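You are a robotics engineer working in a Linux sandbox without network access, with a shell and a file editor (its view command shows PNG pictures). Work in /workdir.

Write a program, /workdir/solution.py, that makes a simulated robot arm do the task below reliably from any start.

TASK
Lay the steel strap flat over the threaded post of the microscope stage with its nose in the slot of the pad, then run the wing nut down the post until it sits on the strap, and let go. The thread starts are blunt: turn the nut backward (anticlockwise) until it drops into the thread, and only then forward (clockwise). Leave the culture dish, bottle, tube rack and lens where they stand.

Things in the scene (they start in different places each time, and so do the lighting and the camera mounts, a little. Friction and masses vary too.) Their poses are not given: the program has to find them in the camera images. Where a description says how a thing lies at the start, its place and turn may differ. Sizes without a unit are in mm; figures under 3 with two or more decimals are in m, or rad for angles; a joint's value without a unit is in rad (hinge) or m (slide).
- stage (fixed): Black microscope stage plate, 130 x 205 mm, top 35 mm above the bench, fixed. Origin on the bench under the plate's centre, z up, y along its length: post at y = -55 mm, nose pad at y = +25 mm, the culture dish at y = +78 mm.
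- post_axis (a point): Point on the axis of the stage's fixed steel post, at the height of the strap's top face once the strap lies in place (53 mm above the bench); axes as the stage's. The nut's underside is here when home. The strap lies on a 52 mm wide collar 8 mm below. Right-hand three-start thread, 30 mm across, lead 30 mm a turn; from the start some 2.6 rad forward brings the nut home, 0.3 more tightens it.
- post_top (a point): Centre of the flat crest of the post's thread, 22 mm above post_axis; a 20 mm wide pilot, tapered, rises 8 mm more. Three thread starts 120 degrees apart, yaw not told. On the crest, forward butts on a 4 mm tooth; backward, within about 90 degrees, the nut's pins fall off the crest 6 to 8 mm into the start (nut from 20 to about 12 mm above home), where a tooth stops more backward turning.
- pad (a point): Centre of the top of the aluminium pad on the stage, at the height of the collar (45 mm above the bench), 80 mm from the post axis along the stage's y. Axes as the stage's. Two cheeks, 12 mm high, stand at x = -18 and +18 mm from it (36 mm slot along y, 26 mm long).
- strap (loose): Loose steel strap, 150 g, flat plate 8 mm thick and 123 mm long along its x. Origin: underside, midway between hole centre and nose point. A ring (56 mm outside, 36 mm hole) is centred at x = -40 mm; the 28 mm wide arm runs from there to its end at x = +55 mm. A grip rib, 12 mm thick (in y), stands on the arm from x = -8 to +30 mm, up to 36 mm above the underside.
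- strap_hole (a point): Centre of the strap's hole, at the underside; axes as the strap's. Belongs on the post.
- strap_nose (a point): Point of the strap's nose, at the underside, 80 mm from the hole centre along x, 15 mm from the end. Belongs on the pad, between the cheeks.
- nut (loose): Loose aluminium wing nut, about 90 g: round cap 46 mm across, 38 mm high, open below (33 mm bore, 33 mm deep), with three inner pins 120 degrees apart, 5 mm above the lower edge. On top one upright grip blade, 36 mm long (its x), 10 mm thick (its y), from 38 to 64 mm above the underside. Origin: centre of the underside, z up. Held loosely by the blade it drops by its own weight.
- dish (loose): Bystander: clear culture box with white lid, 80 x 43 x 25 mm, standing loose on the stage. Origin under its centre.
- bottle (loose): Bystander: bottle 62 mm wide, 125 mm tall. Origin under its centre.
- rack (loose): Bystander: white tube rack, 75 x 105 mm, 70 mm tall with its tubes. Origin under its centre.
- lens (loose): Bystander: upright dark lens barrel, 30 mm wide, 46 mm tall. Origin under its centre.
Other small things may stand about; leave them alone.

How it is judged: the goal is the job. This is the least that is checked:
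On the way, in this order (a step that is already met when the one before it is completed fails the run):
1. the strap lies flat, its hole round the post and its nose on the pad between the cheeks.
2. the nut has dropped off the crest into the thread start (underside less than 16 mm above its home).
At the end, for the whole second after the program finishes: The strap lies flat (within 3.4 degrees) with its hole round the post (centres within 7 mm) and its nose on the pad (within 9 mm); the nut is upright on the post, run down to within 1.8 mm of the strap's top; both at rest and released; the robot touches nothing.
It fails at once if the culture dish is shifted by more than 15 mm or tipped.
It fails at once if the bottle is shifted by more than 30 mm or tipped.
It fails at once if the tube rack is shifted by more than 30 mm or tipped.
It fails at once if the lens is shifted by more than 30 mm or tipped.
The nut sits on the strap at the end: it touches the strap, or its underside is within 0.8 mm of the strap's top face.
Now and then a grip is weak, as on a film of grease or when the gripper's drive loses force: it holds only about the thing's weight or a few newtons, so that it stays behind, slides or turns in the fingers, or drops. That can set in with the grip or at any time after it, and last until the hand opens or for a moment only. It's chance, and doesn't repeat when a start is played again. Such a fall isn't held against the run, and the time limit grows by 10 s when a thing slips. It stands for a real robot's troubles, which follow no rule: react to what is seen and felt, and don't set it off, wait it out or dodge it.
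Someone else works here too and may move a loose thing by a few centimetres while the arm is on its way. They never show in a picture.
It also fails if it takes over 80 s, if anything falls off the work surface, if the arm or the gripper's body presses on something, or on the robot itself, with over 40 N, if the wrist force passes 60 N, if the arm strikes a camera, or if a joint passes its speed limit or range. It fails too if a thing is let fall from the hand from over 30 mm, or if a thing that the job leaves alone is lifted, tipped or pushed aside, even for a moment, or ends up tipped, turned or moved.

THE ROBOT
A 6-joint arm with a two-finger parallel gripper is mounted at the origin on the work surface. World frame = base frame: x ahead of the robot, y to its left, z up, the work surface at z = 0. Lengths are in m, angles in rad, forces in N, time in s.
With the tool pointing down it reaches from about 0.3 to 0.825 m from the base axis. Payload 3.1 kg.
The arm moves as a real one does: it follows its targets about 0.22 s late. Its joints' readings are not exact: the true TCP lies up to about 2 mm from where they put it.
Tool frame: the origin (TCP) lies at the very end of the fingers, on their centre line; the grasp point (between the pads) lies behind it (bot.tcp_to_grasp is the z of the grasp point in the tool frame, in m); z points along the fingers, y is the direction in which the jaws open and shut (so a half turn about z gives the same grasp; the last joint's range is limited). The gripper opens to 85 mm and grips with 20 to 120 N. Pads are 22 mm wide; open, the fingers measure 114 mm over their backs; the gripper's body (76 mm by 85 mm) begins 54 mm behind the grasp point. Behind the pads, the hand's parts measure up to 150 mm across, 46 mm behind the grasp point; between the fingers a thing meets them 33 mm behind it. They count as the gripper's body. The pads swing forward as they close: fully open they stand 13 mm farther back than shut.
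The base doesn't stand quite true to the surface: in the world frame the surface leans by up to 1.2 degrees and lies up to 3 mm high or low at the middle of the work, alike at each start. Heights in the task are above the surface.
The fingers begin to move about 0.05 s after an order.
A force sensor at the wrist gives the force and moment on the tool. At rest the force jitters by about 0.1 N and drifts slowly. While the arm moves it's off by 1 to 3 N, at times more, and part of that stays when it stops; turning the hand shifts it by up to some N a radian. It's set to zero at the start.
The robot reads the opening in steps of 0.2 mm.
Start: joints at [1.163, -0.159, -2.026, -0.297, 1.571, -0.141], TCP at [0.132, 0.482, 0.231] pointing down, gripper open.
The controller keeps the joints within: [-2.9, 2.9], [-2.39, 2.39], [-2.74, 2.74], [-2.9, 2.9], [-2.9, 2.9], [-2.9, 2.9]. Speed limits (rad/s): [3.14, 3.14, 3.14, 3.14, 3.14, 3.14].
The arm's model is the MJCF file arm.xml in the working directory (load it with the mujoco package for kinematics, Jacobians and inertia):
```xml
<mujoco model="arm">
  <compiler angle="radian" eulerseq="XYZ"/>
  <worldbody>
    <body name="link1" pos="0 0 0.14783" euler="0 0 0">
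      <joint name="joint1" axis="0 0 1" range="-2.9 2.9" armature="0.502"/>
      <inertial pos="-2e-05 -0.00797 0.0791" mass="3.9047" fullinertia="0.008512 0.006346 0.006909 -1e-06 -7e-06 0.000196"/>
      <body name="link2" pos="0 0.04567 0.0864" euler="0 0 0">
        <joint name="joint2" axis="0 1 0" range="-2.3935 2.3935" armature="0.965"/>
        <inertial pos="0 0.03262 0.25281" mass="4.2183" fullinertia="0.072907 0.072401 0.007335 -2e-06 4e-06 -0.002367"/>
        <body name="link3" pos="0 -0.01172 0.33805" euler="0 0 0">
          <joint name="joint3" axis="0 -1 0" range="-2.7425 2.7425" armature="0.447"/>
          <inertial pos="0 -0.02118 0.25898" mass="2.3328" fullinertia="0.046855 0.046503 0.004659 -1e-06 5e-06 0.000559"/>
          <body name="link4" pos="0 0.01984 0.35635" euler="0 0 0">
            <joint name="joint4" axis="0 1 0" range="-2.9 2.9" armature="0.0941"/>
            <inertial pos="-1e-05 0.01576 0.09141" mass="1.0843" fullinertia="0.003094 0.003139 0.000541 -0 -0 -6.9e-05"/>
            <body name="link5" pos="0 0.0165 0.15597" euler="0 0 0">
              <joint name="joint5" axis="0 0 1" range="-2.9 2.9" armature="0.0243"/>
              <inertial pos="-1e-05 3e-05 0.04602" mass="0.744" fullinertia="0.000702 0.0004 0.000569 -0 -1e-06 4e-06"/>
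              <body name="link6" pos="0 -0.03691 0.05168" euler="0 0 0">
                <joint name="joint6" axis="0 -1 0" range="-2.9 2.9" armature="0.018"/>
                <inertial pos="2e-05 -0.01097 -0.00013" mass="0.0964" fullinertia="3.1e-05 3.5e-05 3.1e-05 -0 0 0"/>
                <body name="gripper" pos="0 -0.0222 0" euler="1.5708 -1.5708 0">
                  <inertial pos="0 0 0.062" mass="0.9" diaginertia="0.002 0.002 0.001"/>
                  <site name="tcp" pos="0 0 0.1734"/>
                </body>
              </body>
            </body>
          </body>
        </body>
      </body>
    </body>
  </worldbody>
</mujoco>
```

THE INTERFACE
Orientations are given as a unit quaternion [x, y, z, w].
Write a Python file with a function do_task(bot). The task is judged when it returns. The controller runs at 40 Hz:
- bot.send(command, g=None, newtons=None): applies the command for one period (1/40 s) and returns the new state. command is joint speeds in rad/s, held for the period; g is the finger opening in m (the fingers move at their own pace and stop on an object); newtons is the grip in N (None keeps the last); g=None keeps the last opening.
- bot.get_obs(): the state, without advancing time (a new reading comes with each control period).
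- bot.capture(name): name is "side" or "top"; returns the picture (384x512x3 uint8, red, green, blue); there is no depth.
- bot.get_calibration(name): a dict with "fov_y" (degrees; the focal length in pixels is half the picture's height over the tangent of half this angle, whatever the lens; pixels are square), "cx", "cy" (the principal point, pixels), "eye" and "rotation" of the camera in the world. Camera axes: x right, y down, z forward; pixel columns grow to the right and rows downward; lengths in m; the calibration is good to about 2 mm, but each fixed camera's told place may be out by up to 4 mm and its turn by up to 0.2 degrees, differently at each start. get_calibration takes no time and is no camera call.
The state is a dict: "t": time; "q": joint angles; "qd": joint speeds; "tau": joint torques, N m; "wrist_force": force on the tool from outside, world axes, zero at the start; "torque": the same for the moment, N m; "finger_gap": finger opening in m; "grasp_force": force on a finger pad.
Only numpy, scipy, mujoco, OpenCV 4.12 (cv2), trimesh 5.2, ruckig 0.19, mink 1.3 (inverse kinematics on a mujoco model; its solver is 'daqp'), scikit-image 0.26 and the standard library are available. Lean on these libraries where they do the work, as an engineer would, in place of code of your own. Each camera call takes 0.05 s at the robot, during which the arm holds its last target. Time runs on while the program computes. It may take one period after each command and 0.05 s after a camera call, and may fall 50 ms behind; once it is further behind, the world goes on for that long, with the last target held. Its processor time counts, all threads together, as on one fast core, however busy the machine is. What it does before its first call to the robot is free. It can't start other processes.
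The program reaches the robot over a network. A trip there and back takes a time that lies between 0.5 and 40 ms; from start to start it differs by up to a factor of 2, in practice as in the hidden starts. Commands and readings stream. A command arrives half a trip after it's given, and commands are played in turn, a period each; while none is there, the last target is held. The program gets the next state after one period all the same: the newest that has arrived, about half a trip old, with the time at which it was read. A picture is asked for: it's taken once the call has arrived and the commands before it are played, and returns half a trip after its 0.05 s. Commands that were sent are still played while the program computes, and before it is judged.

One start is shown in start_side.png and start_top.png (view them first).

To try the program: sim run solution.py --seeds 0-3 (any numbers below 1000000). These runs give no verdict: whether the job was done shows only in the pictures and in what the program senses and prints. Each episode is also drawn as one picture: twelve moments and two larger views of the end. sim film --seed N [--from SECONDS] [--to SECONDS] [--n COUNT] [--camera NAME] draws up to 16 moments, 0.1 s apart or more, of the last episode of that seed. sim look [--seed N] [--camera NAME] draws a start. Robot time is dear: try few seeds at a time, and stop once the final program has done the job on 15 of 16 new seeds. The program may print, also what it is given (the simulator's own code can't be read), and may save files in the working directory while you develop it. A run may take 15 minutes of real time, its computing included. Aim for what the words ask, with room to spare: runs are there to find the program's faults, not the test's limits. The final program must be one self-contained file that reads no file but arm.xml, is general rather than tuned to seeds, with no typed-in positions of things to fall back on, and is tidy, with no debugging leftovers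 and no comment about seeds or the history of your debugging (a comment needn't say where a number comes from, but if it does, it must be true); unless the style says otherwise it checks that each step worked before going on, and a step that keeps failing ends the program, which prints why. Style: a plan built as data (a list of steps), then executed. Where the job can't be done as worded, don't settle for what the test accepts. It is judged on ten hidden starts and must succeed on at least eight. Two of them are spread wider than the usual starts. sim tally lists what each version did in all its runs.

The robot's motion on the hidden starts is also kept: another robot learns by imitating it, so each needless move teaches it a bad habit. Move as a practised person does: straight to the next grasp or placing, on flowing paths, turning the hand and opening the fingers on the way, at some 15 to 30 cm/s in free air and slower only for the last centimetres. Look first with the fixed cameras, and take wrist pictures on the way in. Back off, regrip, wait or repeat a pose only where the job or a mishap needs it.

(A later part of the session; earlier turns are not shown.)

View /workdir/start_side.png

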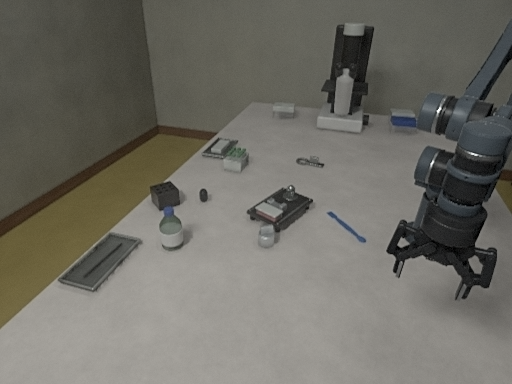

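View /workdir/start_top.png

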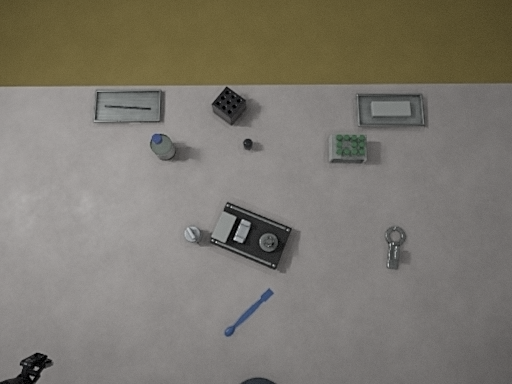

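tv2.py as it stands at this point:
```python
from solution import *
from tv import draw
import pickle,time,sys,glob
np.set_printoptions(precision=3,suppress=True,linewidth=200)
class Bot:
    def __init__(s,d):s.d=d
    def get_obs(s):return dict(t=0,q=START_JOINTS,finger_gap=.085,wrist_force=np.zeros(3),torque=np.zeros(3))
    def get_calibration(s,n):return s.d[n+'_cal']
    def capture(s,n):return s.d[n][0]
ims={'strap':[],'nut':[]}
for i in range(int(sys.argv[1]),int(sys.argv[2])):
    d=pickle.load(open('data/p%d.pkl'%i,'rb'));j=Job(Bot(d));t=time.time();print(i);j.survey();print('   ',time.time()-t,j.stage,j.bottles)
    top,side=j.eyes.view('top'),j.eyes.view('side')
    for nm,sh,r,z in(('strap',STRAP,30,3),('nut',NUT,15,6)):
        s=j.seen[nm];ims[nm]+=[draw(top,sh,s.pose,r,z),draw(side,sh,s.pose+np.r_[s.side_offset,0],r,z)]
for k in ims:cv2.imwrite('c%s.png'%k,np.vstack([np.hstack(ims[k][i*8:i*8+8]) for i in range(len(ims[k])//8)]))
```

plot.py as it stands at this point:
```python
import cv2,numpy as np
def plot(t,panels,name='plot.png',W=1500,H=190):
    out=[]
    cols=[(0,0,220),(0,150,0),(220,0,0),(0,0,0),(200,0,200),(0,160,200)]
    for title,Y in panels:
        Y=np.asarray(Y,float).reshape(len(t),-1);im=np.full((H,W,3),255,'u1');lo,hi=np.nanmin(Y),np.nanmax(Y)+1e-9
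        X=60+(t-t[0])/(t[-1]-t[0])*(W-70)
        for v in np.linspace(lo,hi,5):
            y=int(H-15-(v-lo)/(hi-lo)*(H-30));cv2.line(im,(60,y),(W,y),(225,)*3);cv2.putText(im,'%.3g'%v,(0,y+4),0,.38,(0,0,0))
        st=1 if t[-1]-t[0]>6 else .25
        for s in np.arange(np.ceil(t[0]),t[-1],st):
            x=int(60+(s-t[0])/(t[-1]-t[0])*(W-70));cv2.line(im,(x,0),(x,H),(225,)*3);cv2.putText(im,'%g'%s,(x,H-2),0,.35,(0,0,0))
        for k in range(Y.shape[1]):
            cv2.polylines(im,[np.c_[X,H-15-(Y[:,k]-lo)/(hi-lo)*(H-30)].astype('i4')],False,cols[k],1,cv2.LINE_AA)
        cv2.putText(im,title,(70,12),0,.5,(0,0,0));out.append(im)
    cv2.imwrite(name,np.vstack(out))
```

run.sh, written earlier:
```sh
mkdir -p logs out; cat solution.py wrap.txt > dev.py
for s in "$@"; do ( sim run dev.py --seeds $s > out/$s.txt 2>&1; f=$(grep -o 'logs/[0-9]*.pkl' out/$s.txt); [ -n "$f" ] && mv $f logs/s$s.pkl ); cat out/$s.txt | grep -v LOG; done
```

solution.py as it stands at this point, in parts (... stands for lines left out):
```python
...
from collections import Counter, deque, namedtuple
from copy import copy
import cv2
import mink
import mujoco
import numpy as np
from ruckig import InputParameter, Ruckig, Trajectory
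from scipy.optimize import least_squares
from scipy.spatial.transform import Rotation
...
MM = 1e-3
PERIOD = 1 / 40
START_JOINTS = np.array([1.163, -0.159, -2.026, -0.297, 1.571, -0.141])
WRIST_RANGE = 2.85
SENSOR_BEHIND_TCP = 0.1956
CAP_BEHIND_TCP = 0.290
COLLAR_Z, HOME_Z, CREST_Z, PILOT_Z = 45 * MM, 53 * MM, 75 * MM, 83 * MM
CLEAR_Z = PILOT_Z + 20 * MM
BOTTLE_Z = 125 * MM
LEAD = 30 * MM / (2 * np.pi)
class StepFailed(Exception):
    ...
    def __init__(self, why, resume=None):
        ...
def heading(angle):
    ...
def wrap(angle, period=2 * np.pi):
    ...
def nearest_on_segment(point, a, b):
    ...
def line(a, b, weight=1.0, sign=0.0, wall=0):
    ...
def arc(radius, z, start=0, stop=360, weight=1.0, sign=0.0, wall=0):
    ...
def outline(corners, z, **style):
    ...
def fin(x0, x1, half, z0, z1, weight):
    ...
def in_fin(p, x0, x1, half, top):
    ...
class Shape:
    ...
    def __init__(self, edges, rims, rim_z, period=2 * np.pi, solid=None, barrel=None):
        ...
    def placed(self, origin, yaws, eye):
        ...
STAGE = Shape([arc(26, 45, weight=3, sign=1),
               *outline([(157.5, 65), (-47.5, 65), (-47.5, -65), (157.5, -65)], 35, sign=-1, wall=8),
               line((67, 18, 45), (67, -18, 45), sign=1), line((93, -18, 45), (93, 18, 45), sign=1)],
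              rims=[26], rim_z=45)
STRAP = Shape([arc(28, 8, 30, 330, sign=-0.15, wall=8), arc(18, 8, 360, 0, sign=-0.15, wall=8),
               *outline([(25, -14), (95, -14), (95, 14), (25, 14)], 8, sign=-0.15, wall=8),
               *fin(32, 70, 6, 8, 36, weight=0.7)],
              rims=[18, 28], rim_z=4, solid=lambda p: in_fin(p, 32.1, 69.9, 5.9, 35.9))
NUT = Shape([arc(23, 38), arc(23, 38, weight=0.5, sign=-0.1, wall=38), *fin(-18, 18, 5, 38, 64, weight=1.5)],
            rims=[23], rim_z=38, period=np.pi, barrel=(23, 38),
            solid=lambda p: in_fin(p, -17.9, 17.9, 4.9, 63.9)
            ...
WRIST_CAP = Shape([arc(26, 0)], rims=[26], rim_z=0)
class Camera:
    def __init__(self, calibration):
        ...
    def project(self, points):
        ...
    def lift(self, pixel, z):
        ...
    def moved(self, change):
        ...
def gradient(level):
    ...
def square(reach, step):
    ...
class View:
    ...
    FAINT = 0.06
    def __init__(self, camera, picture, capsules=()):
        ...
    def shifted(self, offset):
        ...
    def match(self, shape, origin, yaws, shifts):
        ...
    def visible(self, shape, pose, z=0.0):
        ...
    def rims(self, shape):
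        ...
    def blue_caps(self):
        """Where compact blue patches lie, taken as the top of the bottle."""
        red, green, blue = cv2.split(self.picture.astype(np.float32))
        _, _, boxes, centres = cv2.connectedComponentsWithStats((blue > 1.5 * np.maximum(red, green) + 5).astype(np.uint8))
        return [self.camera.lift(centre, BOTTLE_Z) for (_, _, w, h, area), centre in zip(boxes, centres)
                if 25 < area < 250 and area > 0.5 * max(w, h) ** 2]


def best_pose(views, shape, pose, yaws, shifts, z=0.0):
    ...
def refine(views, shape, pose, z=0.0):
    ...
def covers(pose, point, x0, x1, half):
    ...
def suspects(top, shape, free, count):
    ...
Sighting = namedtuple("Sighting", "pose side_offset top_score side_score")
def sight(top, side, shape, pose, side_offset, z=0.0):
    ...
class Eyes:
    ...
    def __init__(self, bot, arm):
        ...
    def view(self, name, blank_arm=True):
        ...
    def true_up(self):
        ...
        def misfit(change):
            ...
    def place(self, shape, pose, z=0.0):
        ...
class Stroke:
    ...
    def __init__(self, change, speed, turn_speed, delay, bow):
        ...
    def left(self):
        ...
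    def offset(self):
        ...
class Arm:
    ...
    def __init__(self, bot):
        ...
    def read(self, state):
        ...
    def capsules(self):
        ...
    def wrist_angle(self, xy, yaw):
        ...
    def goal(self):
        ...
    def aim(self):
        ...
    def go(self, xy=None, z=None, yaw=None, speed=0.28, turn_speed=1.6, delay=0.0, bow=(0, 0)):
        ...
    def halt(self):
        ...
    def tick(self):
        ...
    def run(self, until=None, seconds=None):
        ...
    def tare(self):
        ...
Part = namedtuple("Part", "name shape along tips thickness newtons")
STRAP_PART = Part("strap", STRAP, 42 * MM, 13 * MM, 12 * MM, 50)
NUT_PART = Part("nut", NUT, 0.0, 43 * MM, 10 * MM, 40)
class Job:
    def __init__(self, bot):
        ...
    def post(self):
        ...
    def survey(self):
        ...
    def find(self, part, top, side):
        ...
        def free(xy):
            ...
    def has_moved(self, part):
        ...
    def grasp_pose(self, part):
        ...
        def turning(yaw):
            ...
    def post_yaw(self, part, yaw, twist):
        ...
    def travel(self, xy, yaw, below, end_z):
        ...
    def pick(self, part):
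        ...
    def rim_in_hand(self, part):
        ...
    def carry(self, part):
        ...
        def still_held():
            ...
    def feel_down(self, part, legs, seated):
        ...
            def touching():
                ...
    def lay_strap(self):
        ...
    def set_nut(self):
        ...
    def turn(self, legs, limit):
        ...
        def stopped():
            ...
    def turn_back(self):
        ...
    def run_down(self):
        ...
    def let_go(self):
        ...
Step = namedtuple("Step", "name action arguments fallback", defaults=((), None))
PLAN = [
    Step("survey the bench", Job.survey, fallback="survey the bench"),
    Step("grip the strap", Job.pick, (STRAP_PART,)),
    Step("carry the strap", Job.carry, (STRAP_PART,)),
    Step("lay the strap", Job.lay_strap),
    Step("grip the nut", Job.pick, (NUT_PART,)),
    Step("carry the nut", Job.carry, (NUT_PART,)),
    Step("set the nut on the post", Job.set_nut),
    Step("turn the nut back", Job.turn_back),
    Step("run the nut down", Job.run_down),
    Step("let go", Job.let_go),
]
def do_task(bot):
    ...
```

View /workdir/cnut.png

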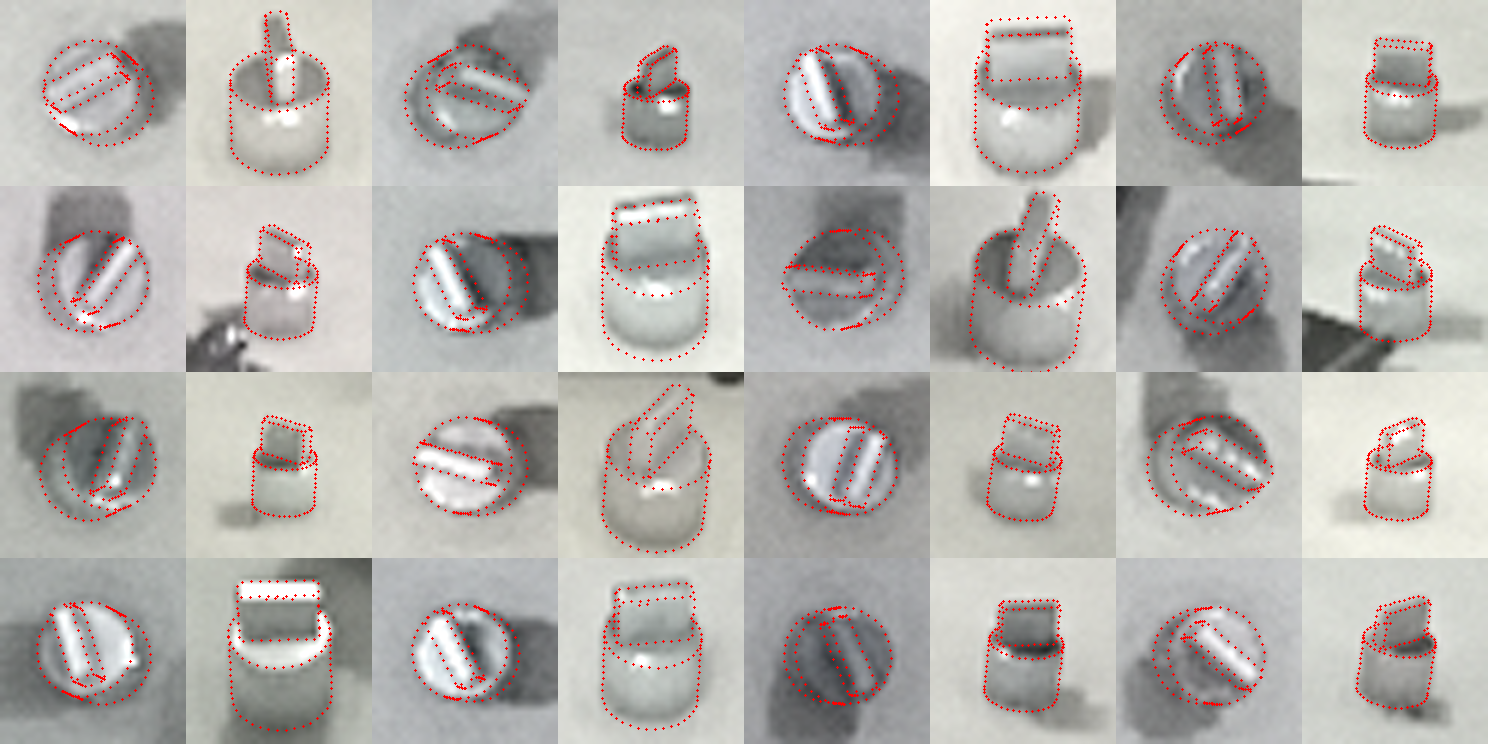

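```bash
cd /workdir; sed -i 's/blue > 1.5 \* np.maximum(red, green) + 5/blue > 1.3 * np.maximum(red, green) + 4/' solution.py; OMP_NUM_THREADS=1 python tv2.py 0 16 | grep '^   '; bash run.sh 0
cat > pl.py <<'E'
import pickle,sys,numpy as np,mujoco
from plot import plot
d=pickle.load(open('logs/s%s.pkl'%sys.argv[1],'rb'));L=d['log']
if len(sys.argv)>2:L=[l for l in L if float(sys.argv[2])<l['t']<float(sys.argv[3])]
g=lambda k:np.array([l[k] for l in L]);t=g('t')
M=mujoco.MjModel.from_xml_path('arm.xml');m=mujoco.MjData(M);P=[]
for q in g('q'):m.qpos[:]=q;mujoco.mj_kinematics(M,m);P.append(m.site_xpos[0].copy())
P=np.array(P);v=np.linalg.norm(np.gradient(P,t,axis=0),axis=1)
plot(t,[('z',np.c_[P[:,2],g('aim')[:,2]]),('speed',v),('xy err',np.clip(P[:,:2]-g('aim')[:,:2],-.005,.005)),('q6',g('q')[:,5]),('F',g('wrist_force')),('T',g('torque')),('gap,gf',np.c_[g('finger_gap')*1e3,g('grasp_force')])])
E
python pl.py 0
```

View /workdir/cstrap.png

View /workdir/plot.png

```text
    0.2671165466308594 [ 0.634 -0.138  0.99 ] [array([0.668, 0.283]), array([0.226, 0.068])]
    0.24525833129882812 [0.667 0.016 2.105] [array([0.724, 0.239]), array([0.219, 0.074])]
    0.2611703872680664 [ 0.605 -0.072  1.088] [array([ 0.714, -0.29 ])]
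    0.2663743495941162 [ 0.586 -0.012  1.669] []
    0.2611668109893799 [ 0.478 -0.114  1.067] [array([ 0.745, -0.274])]
    0.2731449604034424 [ 0.565 -0.014  1.309] [array([0.663, 0.322])]
    0.2641561031341553 [0.64  0.004 1.416] [array([ 0.701, -0.265])]
    0.2596876621246338 [ 0.607 -0.103  1.242] [array([0.681, 0.238])]
    0.2630791664123535 [0.569 0.064 1.909] [array([0.678, 0.257])]
    0.25592756271362305 [0.505 0.028 1.9  ] [array([0.711, 0.315]), array([0.227, 0.069])]
    0.25534939765930176 [ 0.582 -0.117  1.145] [array([0.761, 0.206])]
    0.24936580657958984 [0.496 0.05  1.01 ] [array([ 0.684, -0.319])]
    0.25853395462036133 [0.447 0.071 1.191] [array([0.72 , 0.271])]
    0.2493877410888672 [0.628 0.05  1.278] [array([ 0.776, -0.26 ])]
    0.24030470848083496 [ 0.549 -0.026  2.007] [array([0.697, 0.288])]
    0.24447965621948242 [0.444 0.022 1.027] [array([0.739, 0.245])]
seed 0: ran (26.22 s, 0.25 s of it while the program computed)
  peaks (forces smoothed over 0.04 s; joint_speed as a share of its limit): {'wrist_N': 21.24, 'joint_speed': 0.44}
  printed:
    0.0 survey the bench
    strap Sighting(pose=array([ 0.482 , -0.256 ,  5.4176]), side_offset=array([-0.008,  0.009]), top_score=np.float32(0.45755973), side_score=np.float32(0.418653))
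    nut Sighting(pose=array([0.563, 0.224, 2.018]), side_offset=array([-0.0045,  0.0035]), top_score=np.float32(0.3449754), side_score=np.float32(0.37460756))
    0.17 grip the strap
      relook 4.01 0.42428124 0.418653 1.0
      grip 0.010948000000000001 52.985172271728516 [ 0.5088 -0.2894  0.0136]
    5.3 carry the strap
    7.45 lay the strap
      touch 7.58 0.09364690988031804 [ 0.2344  1.4922 -0.4634] [-0.0444 -0.1695] err [-0.0068  0.0054]
      touch 9.28 0.07830126324276221 [-0.1024  0.2841  3.6032] [-0.0099 -0.0168] err [ 0.0006 -0.0012]
      touch 11.75 0.044387899552398885 [-0.7645 -0.3294  4.7835] [-0.0044  0.0398] err [ 0.0007 -0.0004]
    12.02 grip the nut
      relook 13.79 0.34819758 0.37460756 1.0
      grip 0.009044 44.324601888656616 [0.5597 0.2239 0.0433]
    15.09 carry the nut
    17.44 set the nut on the post
      touch 18.57 0.07793545373886973 [-0.4959  0.1777  3.2903] [ 0.0134 -0.0054] err [ 0.0009 -0.0003]
    18.77 turn the nut back
      back 0.5805366605031059
    19.92 run the nut down
      fwd 3.249354514975469
    23.57 let go
seed 0 drawn, picture: /workdir/pics/film_18_0.png
1 run
```

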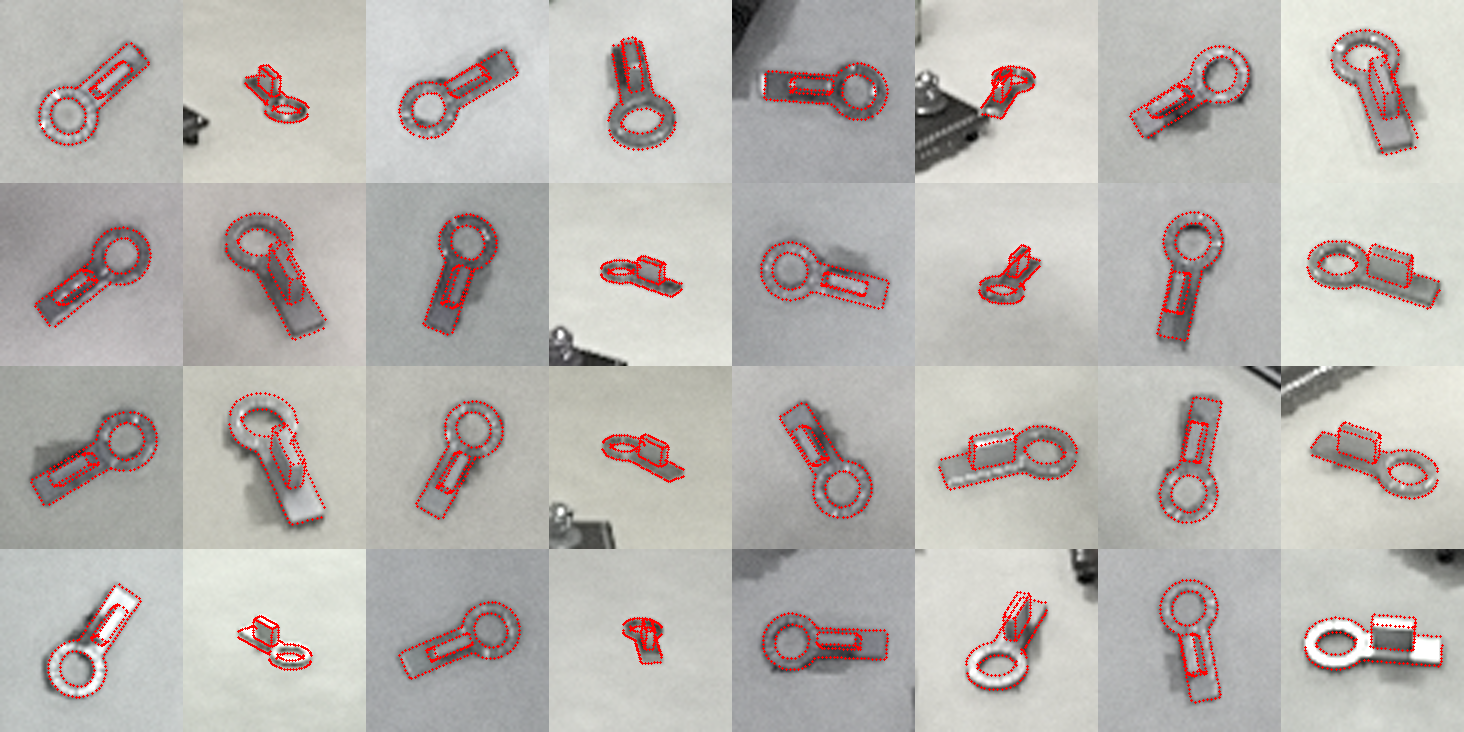

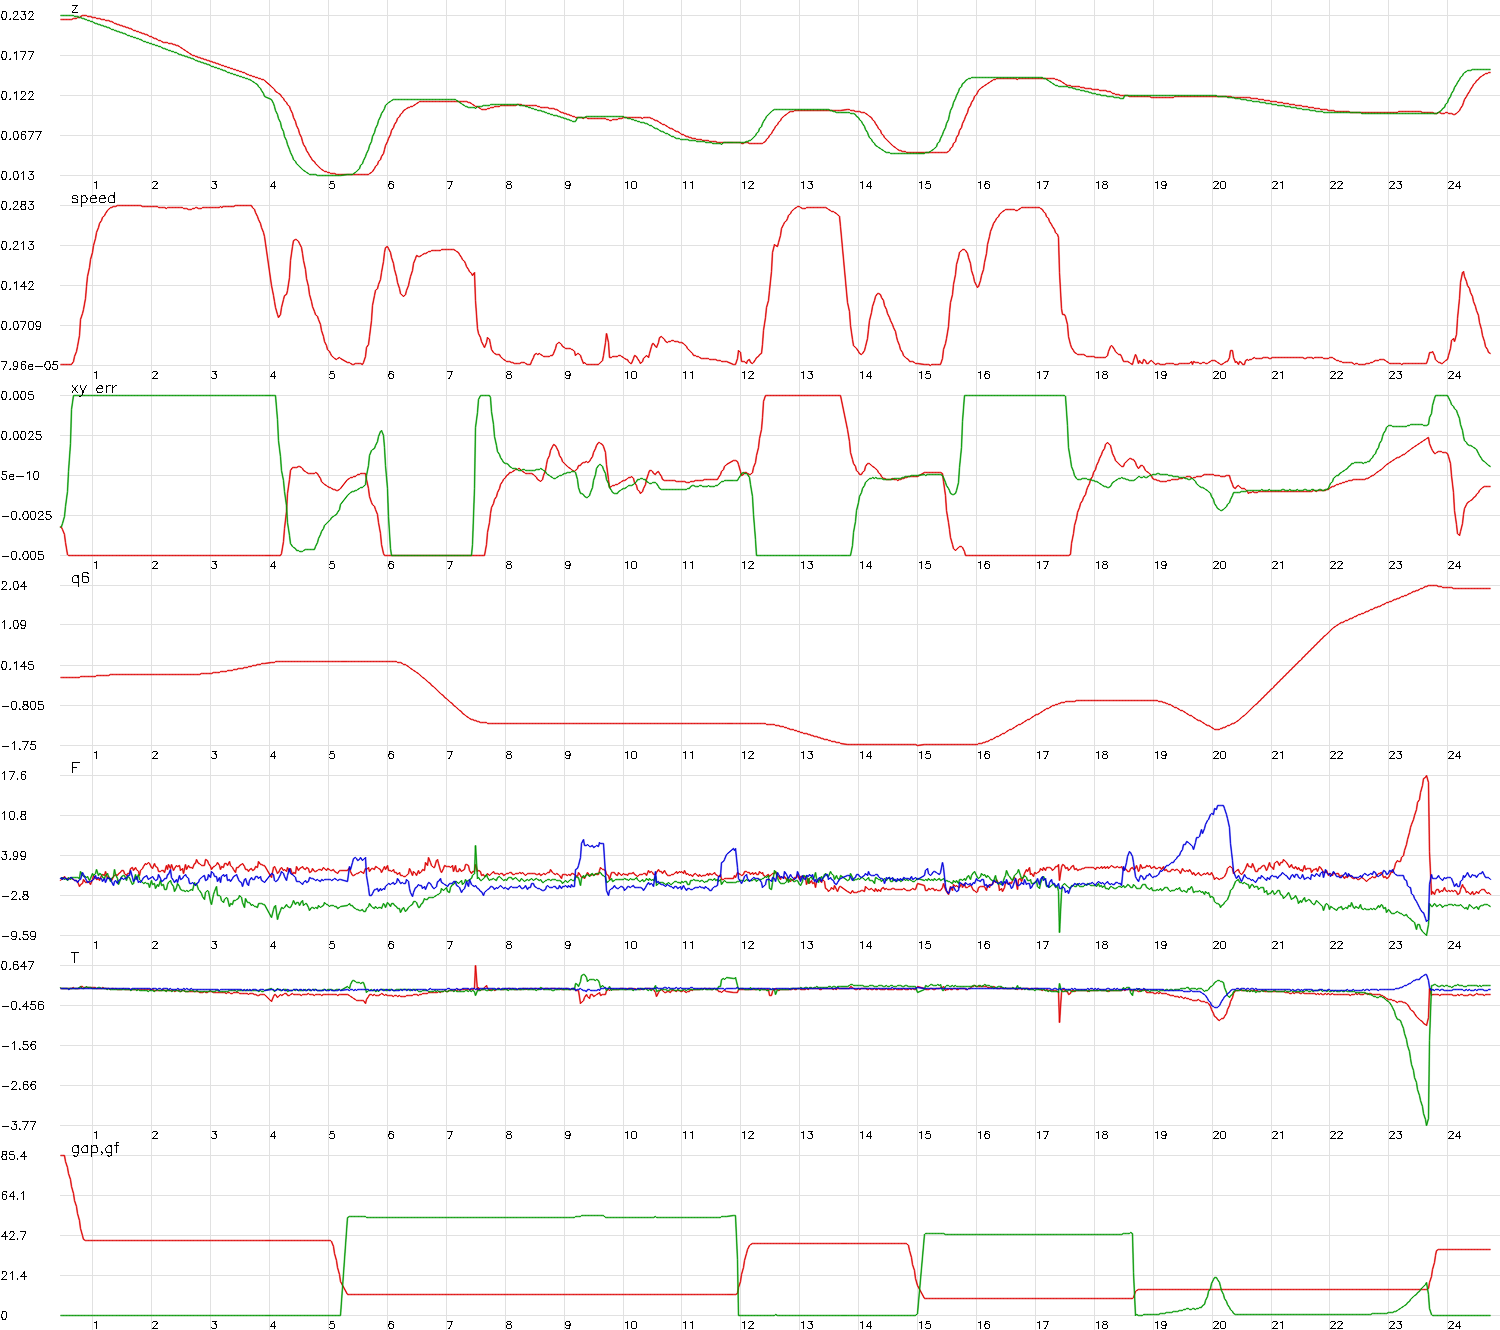

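View /workdir/pics/film_18_0.png

```bash
cd /workdir; python pl.py 0 17 25
```

View /workdir/plot.png

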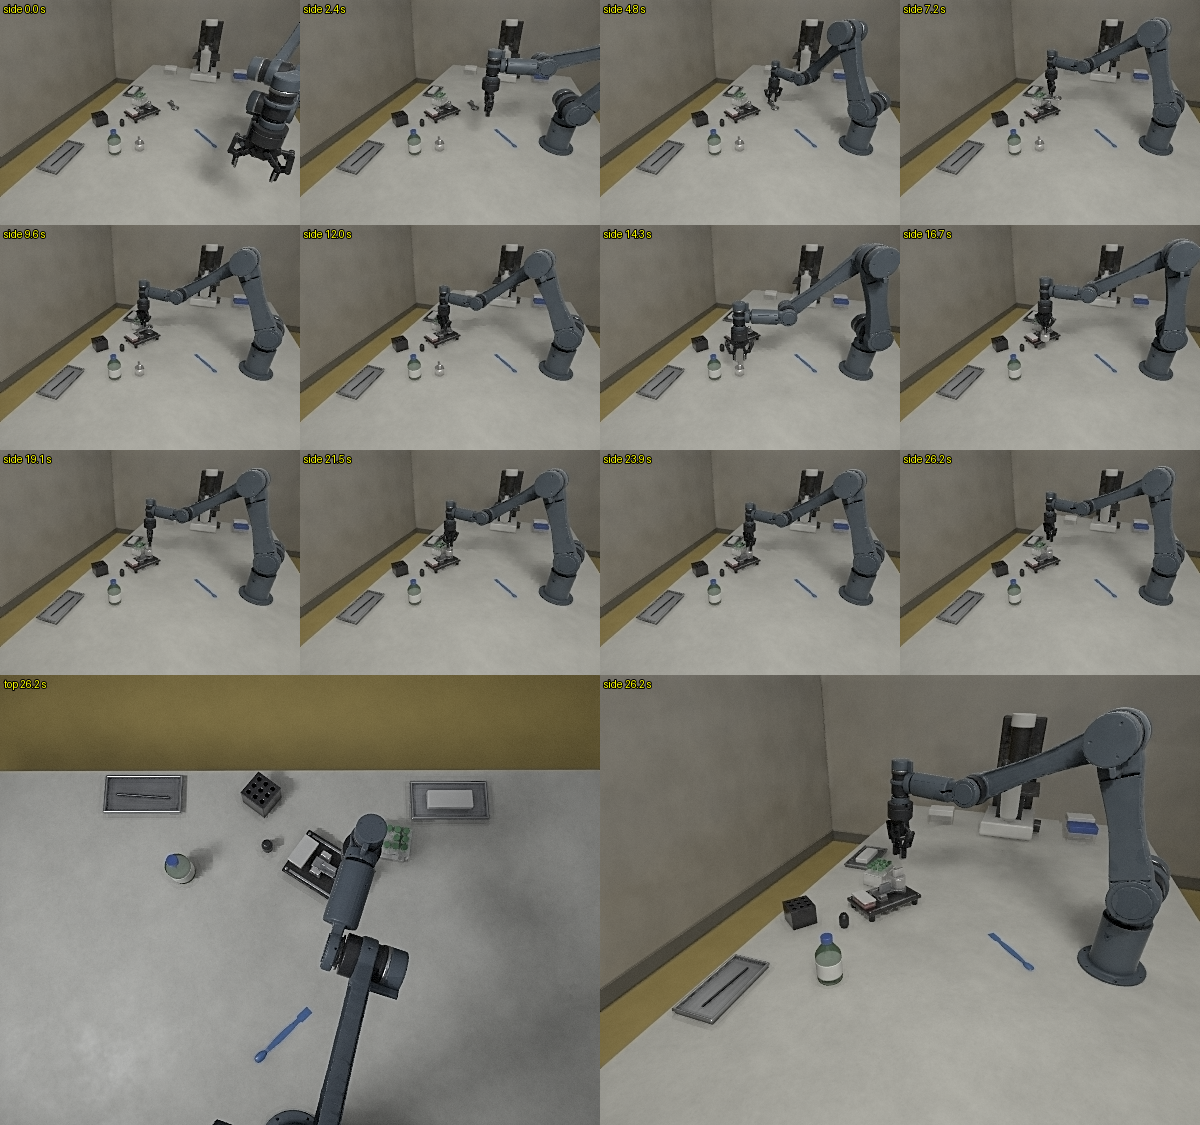

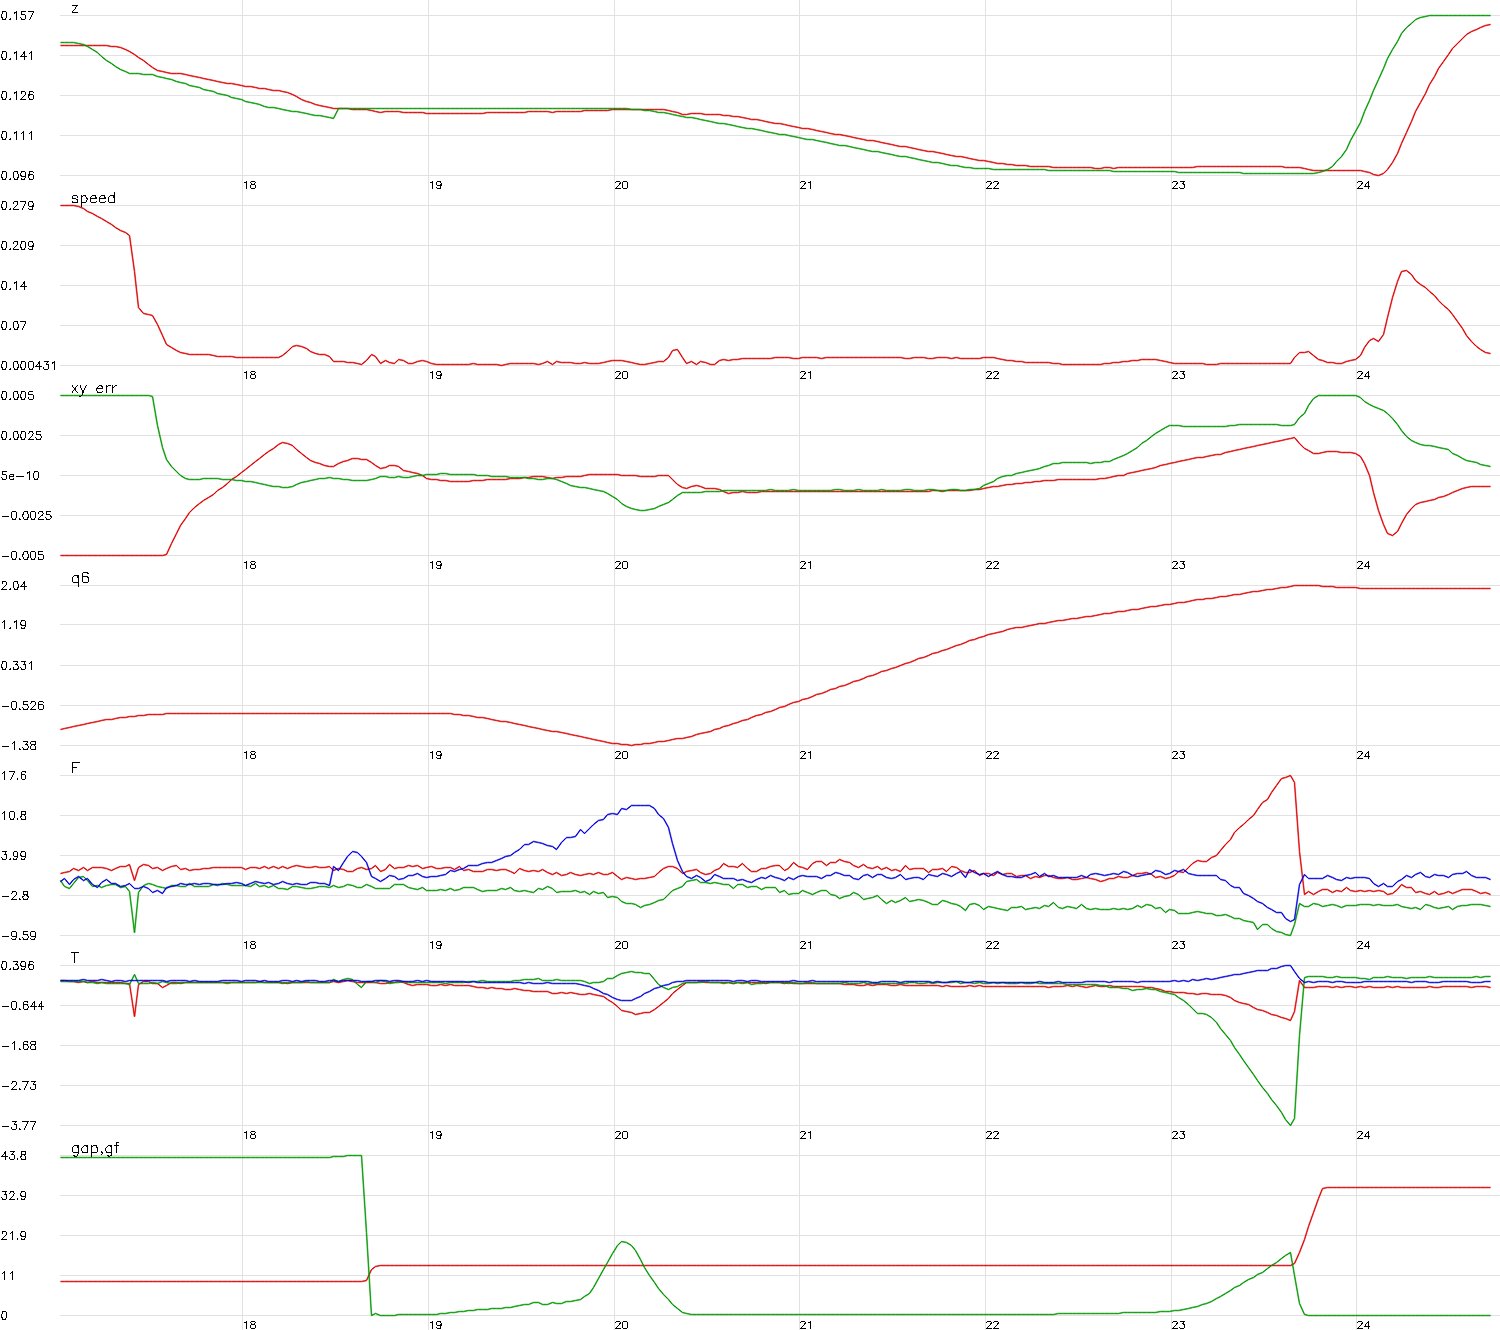

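```bash
cd /workdir; cat > a3.py <<'E'
import pickle,numpy as np,sys
from plot import plot
from scipy.optimize import least_squares
from scipy.signal import lfilter
from solution import START_JOINTS
d=pickle.load(open('logs/s%s.pkl'%sys.argv[1],'rb'));L=d['log'];g=lambda k:np.array([l[k] for l in L]);t=g('t');q=g('q');qt=START_JOINTS+np.cumsum(g('cmd'),0)*.025
T=np.arange(0,t[-1],.005)
def model(j,p):
    y=np.interp(T-p[0],t,qt[:,j])
    for tau in p[1:3]:
        a=np.exp(-.005/abs(tau));y=lfilter([1-a],[1,-a],y-y[0])+y[0]
    return np.interp(t,T,y)
s=least_squares(lambda p:model(5,p)-q[:,5],[.08,.1,.04]);print(s.x,np.std(s.fun))
plot(t,[('qd',g('qd')[:,:5])]+[('res%d, v'%j,np.c_[np.clip(q[:,j]-model(j,s.x),-.015,.015),.003*np.tanh(g('qd')[:,j]/.005)]) for j in range(5)]+[('tau1',g('tau')[:,0])])
E
python a3.py 0
```

View /workdir/plot.png

```text
[0.08240841 0.11594707 0.06473734] 0.001877705031272617
```

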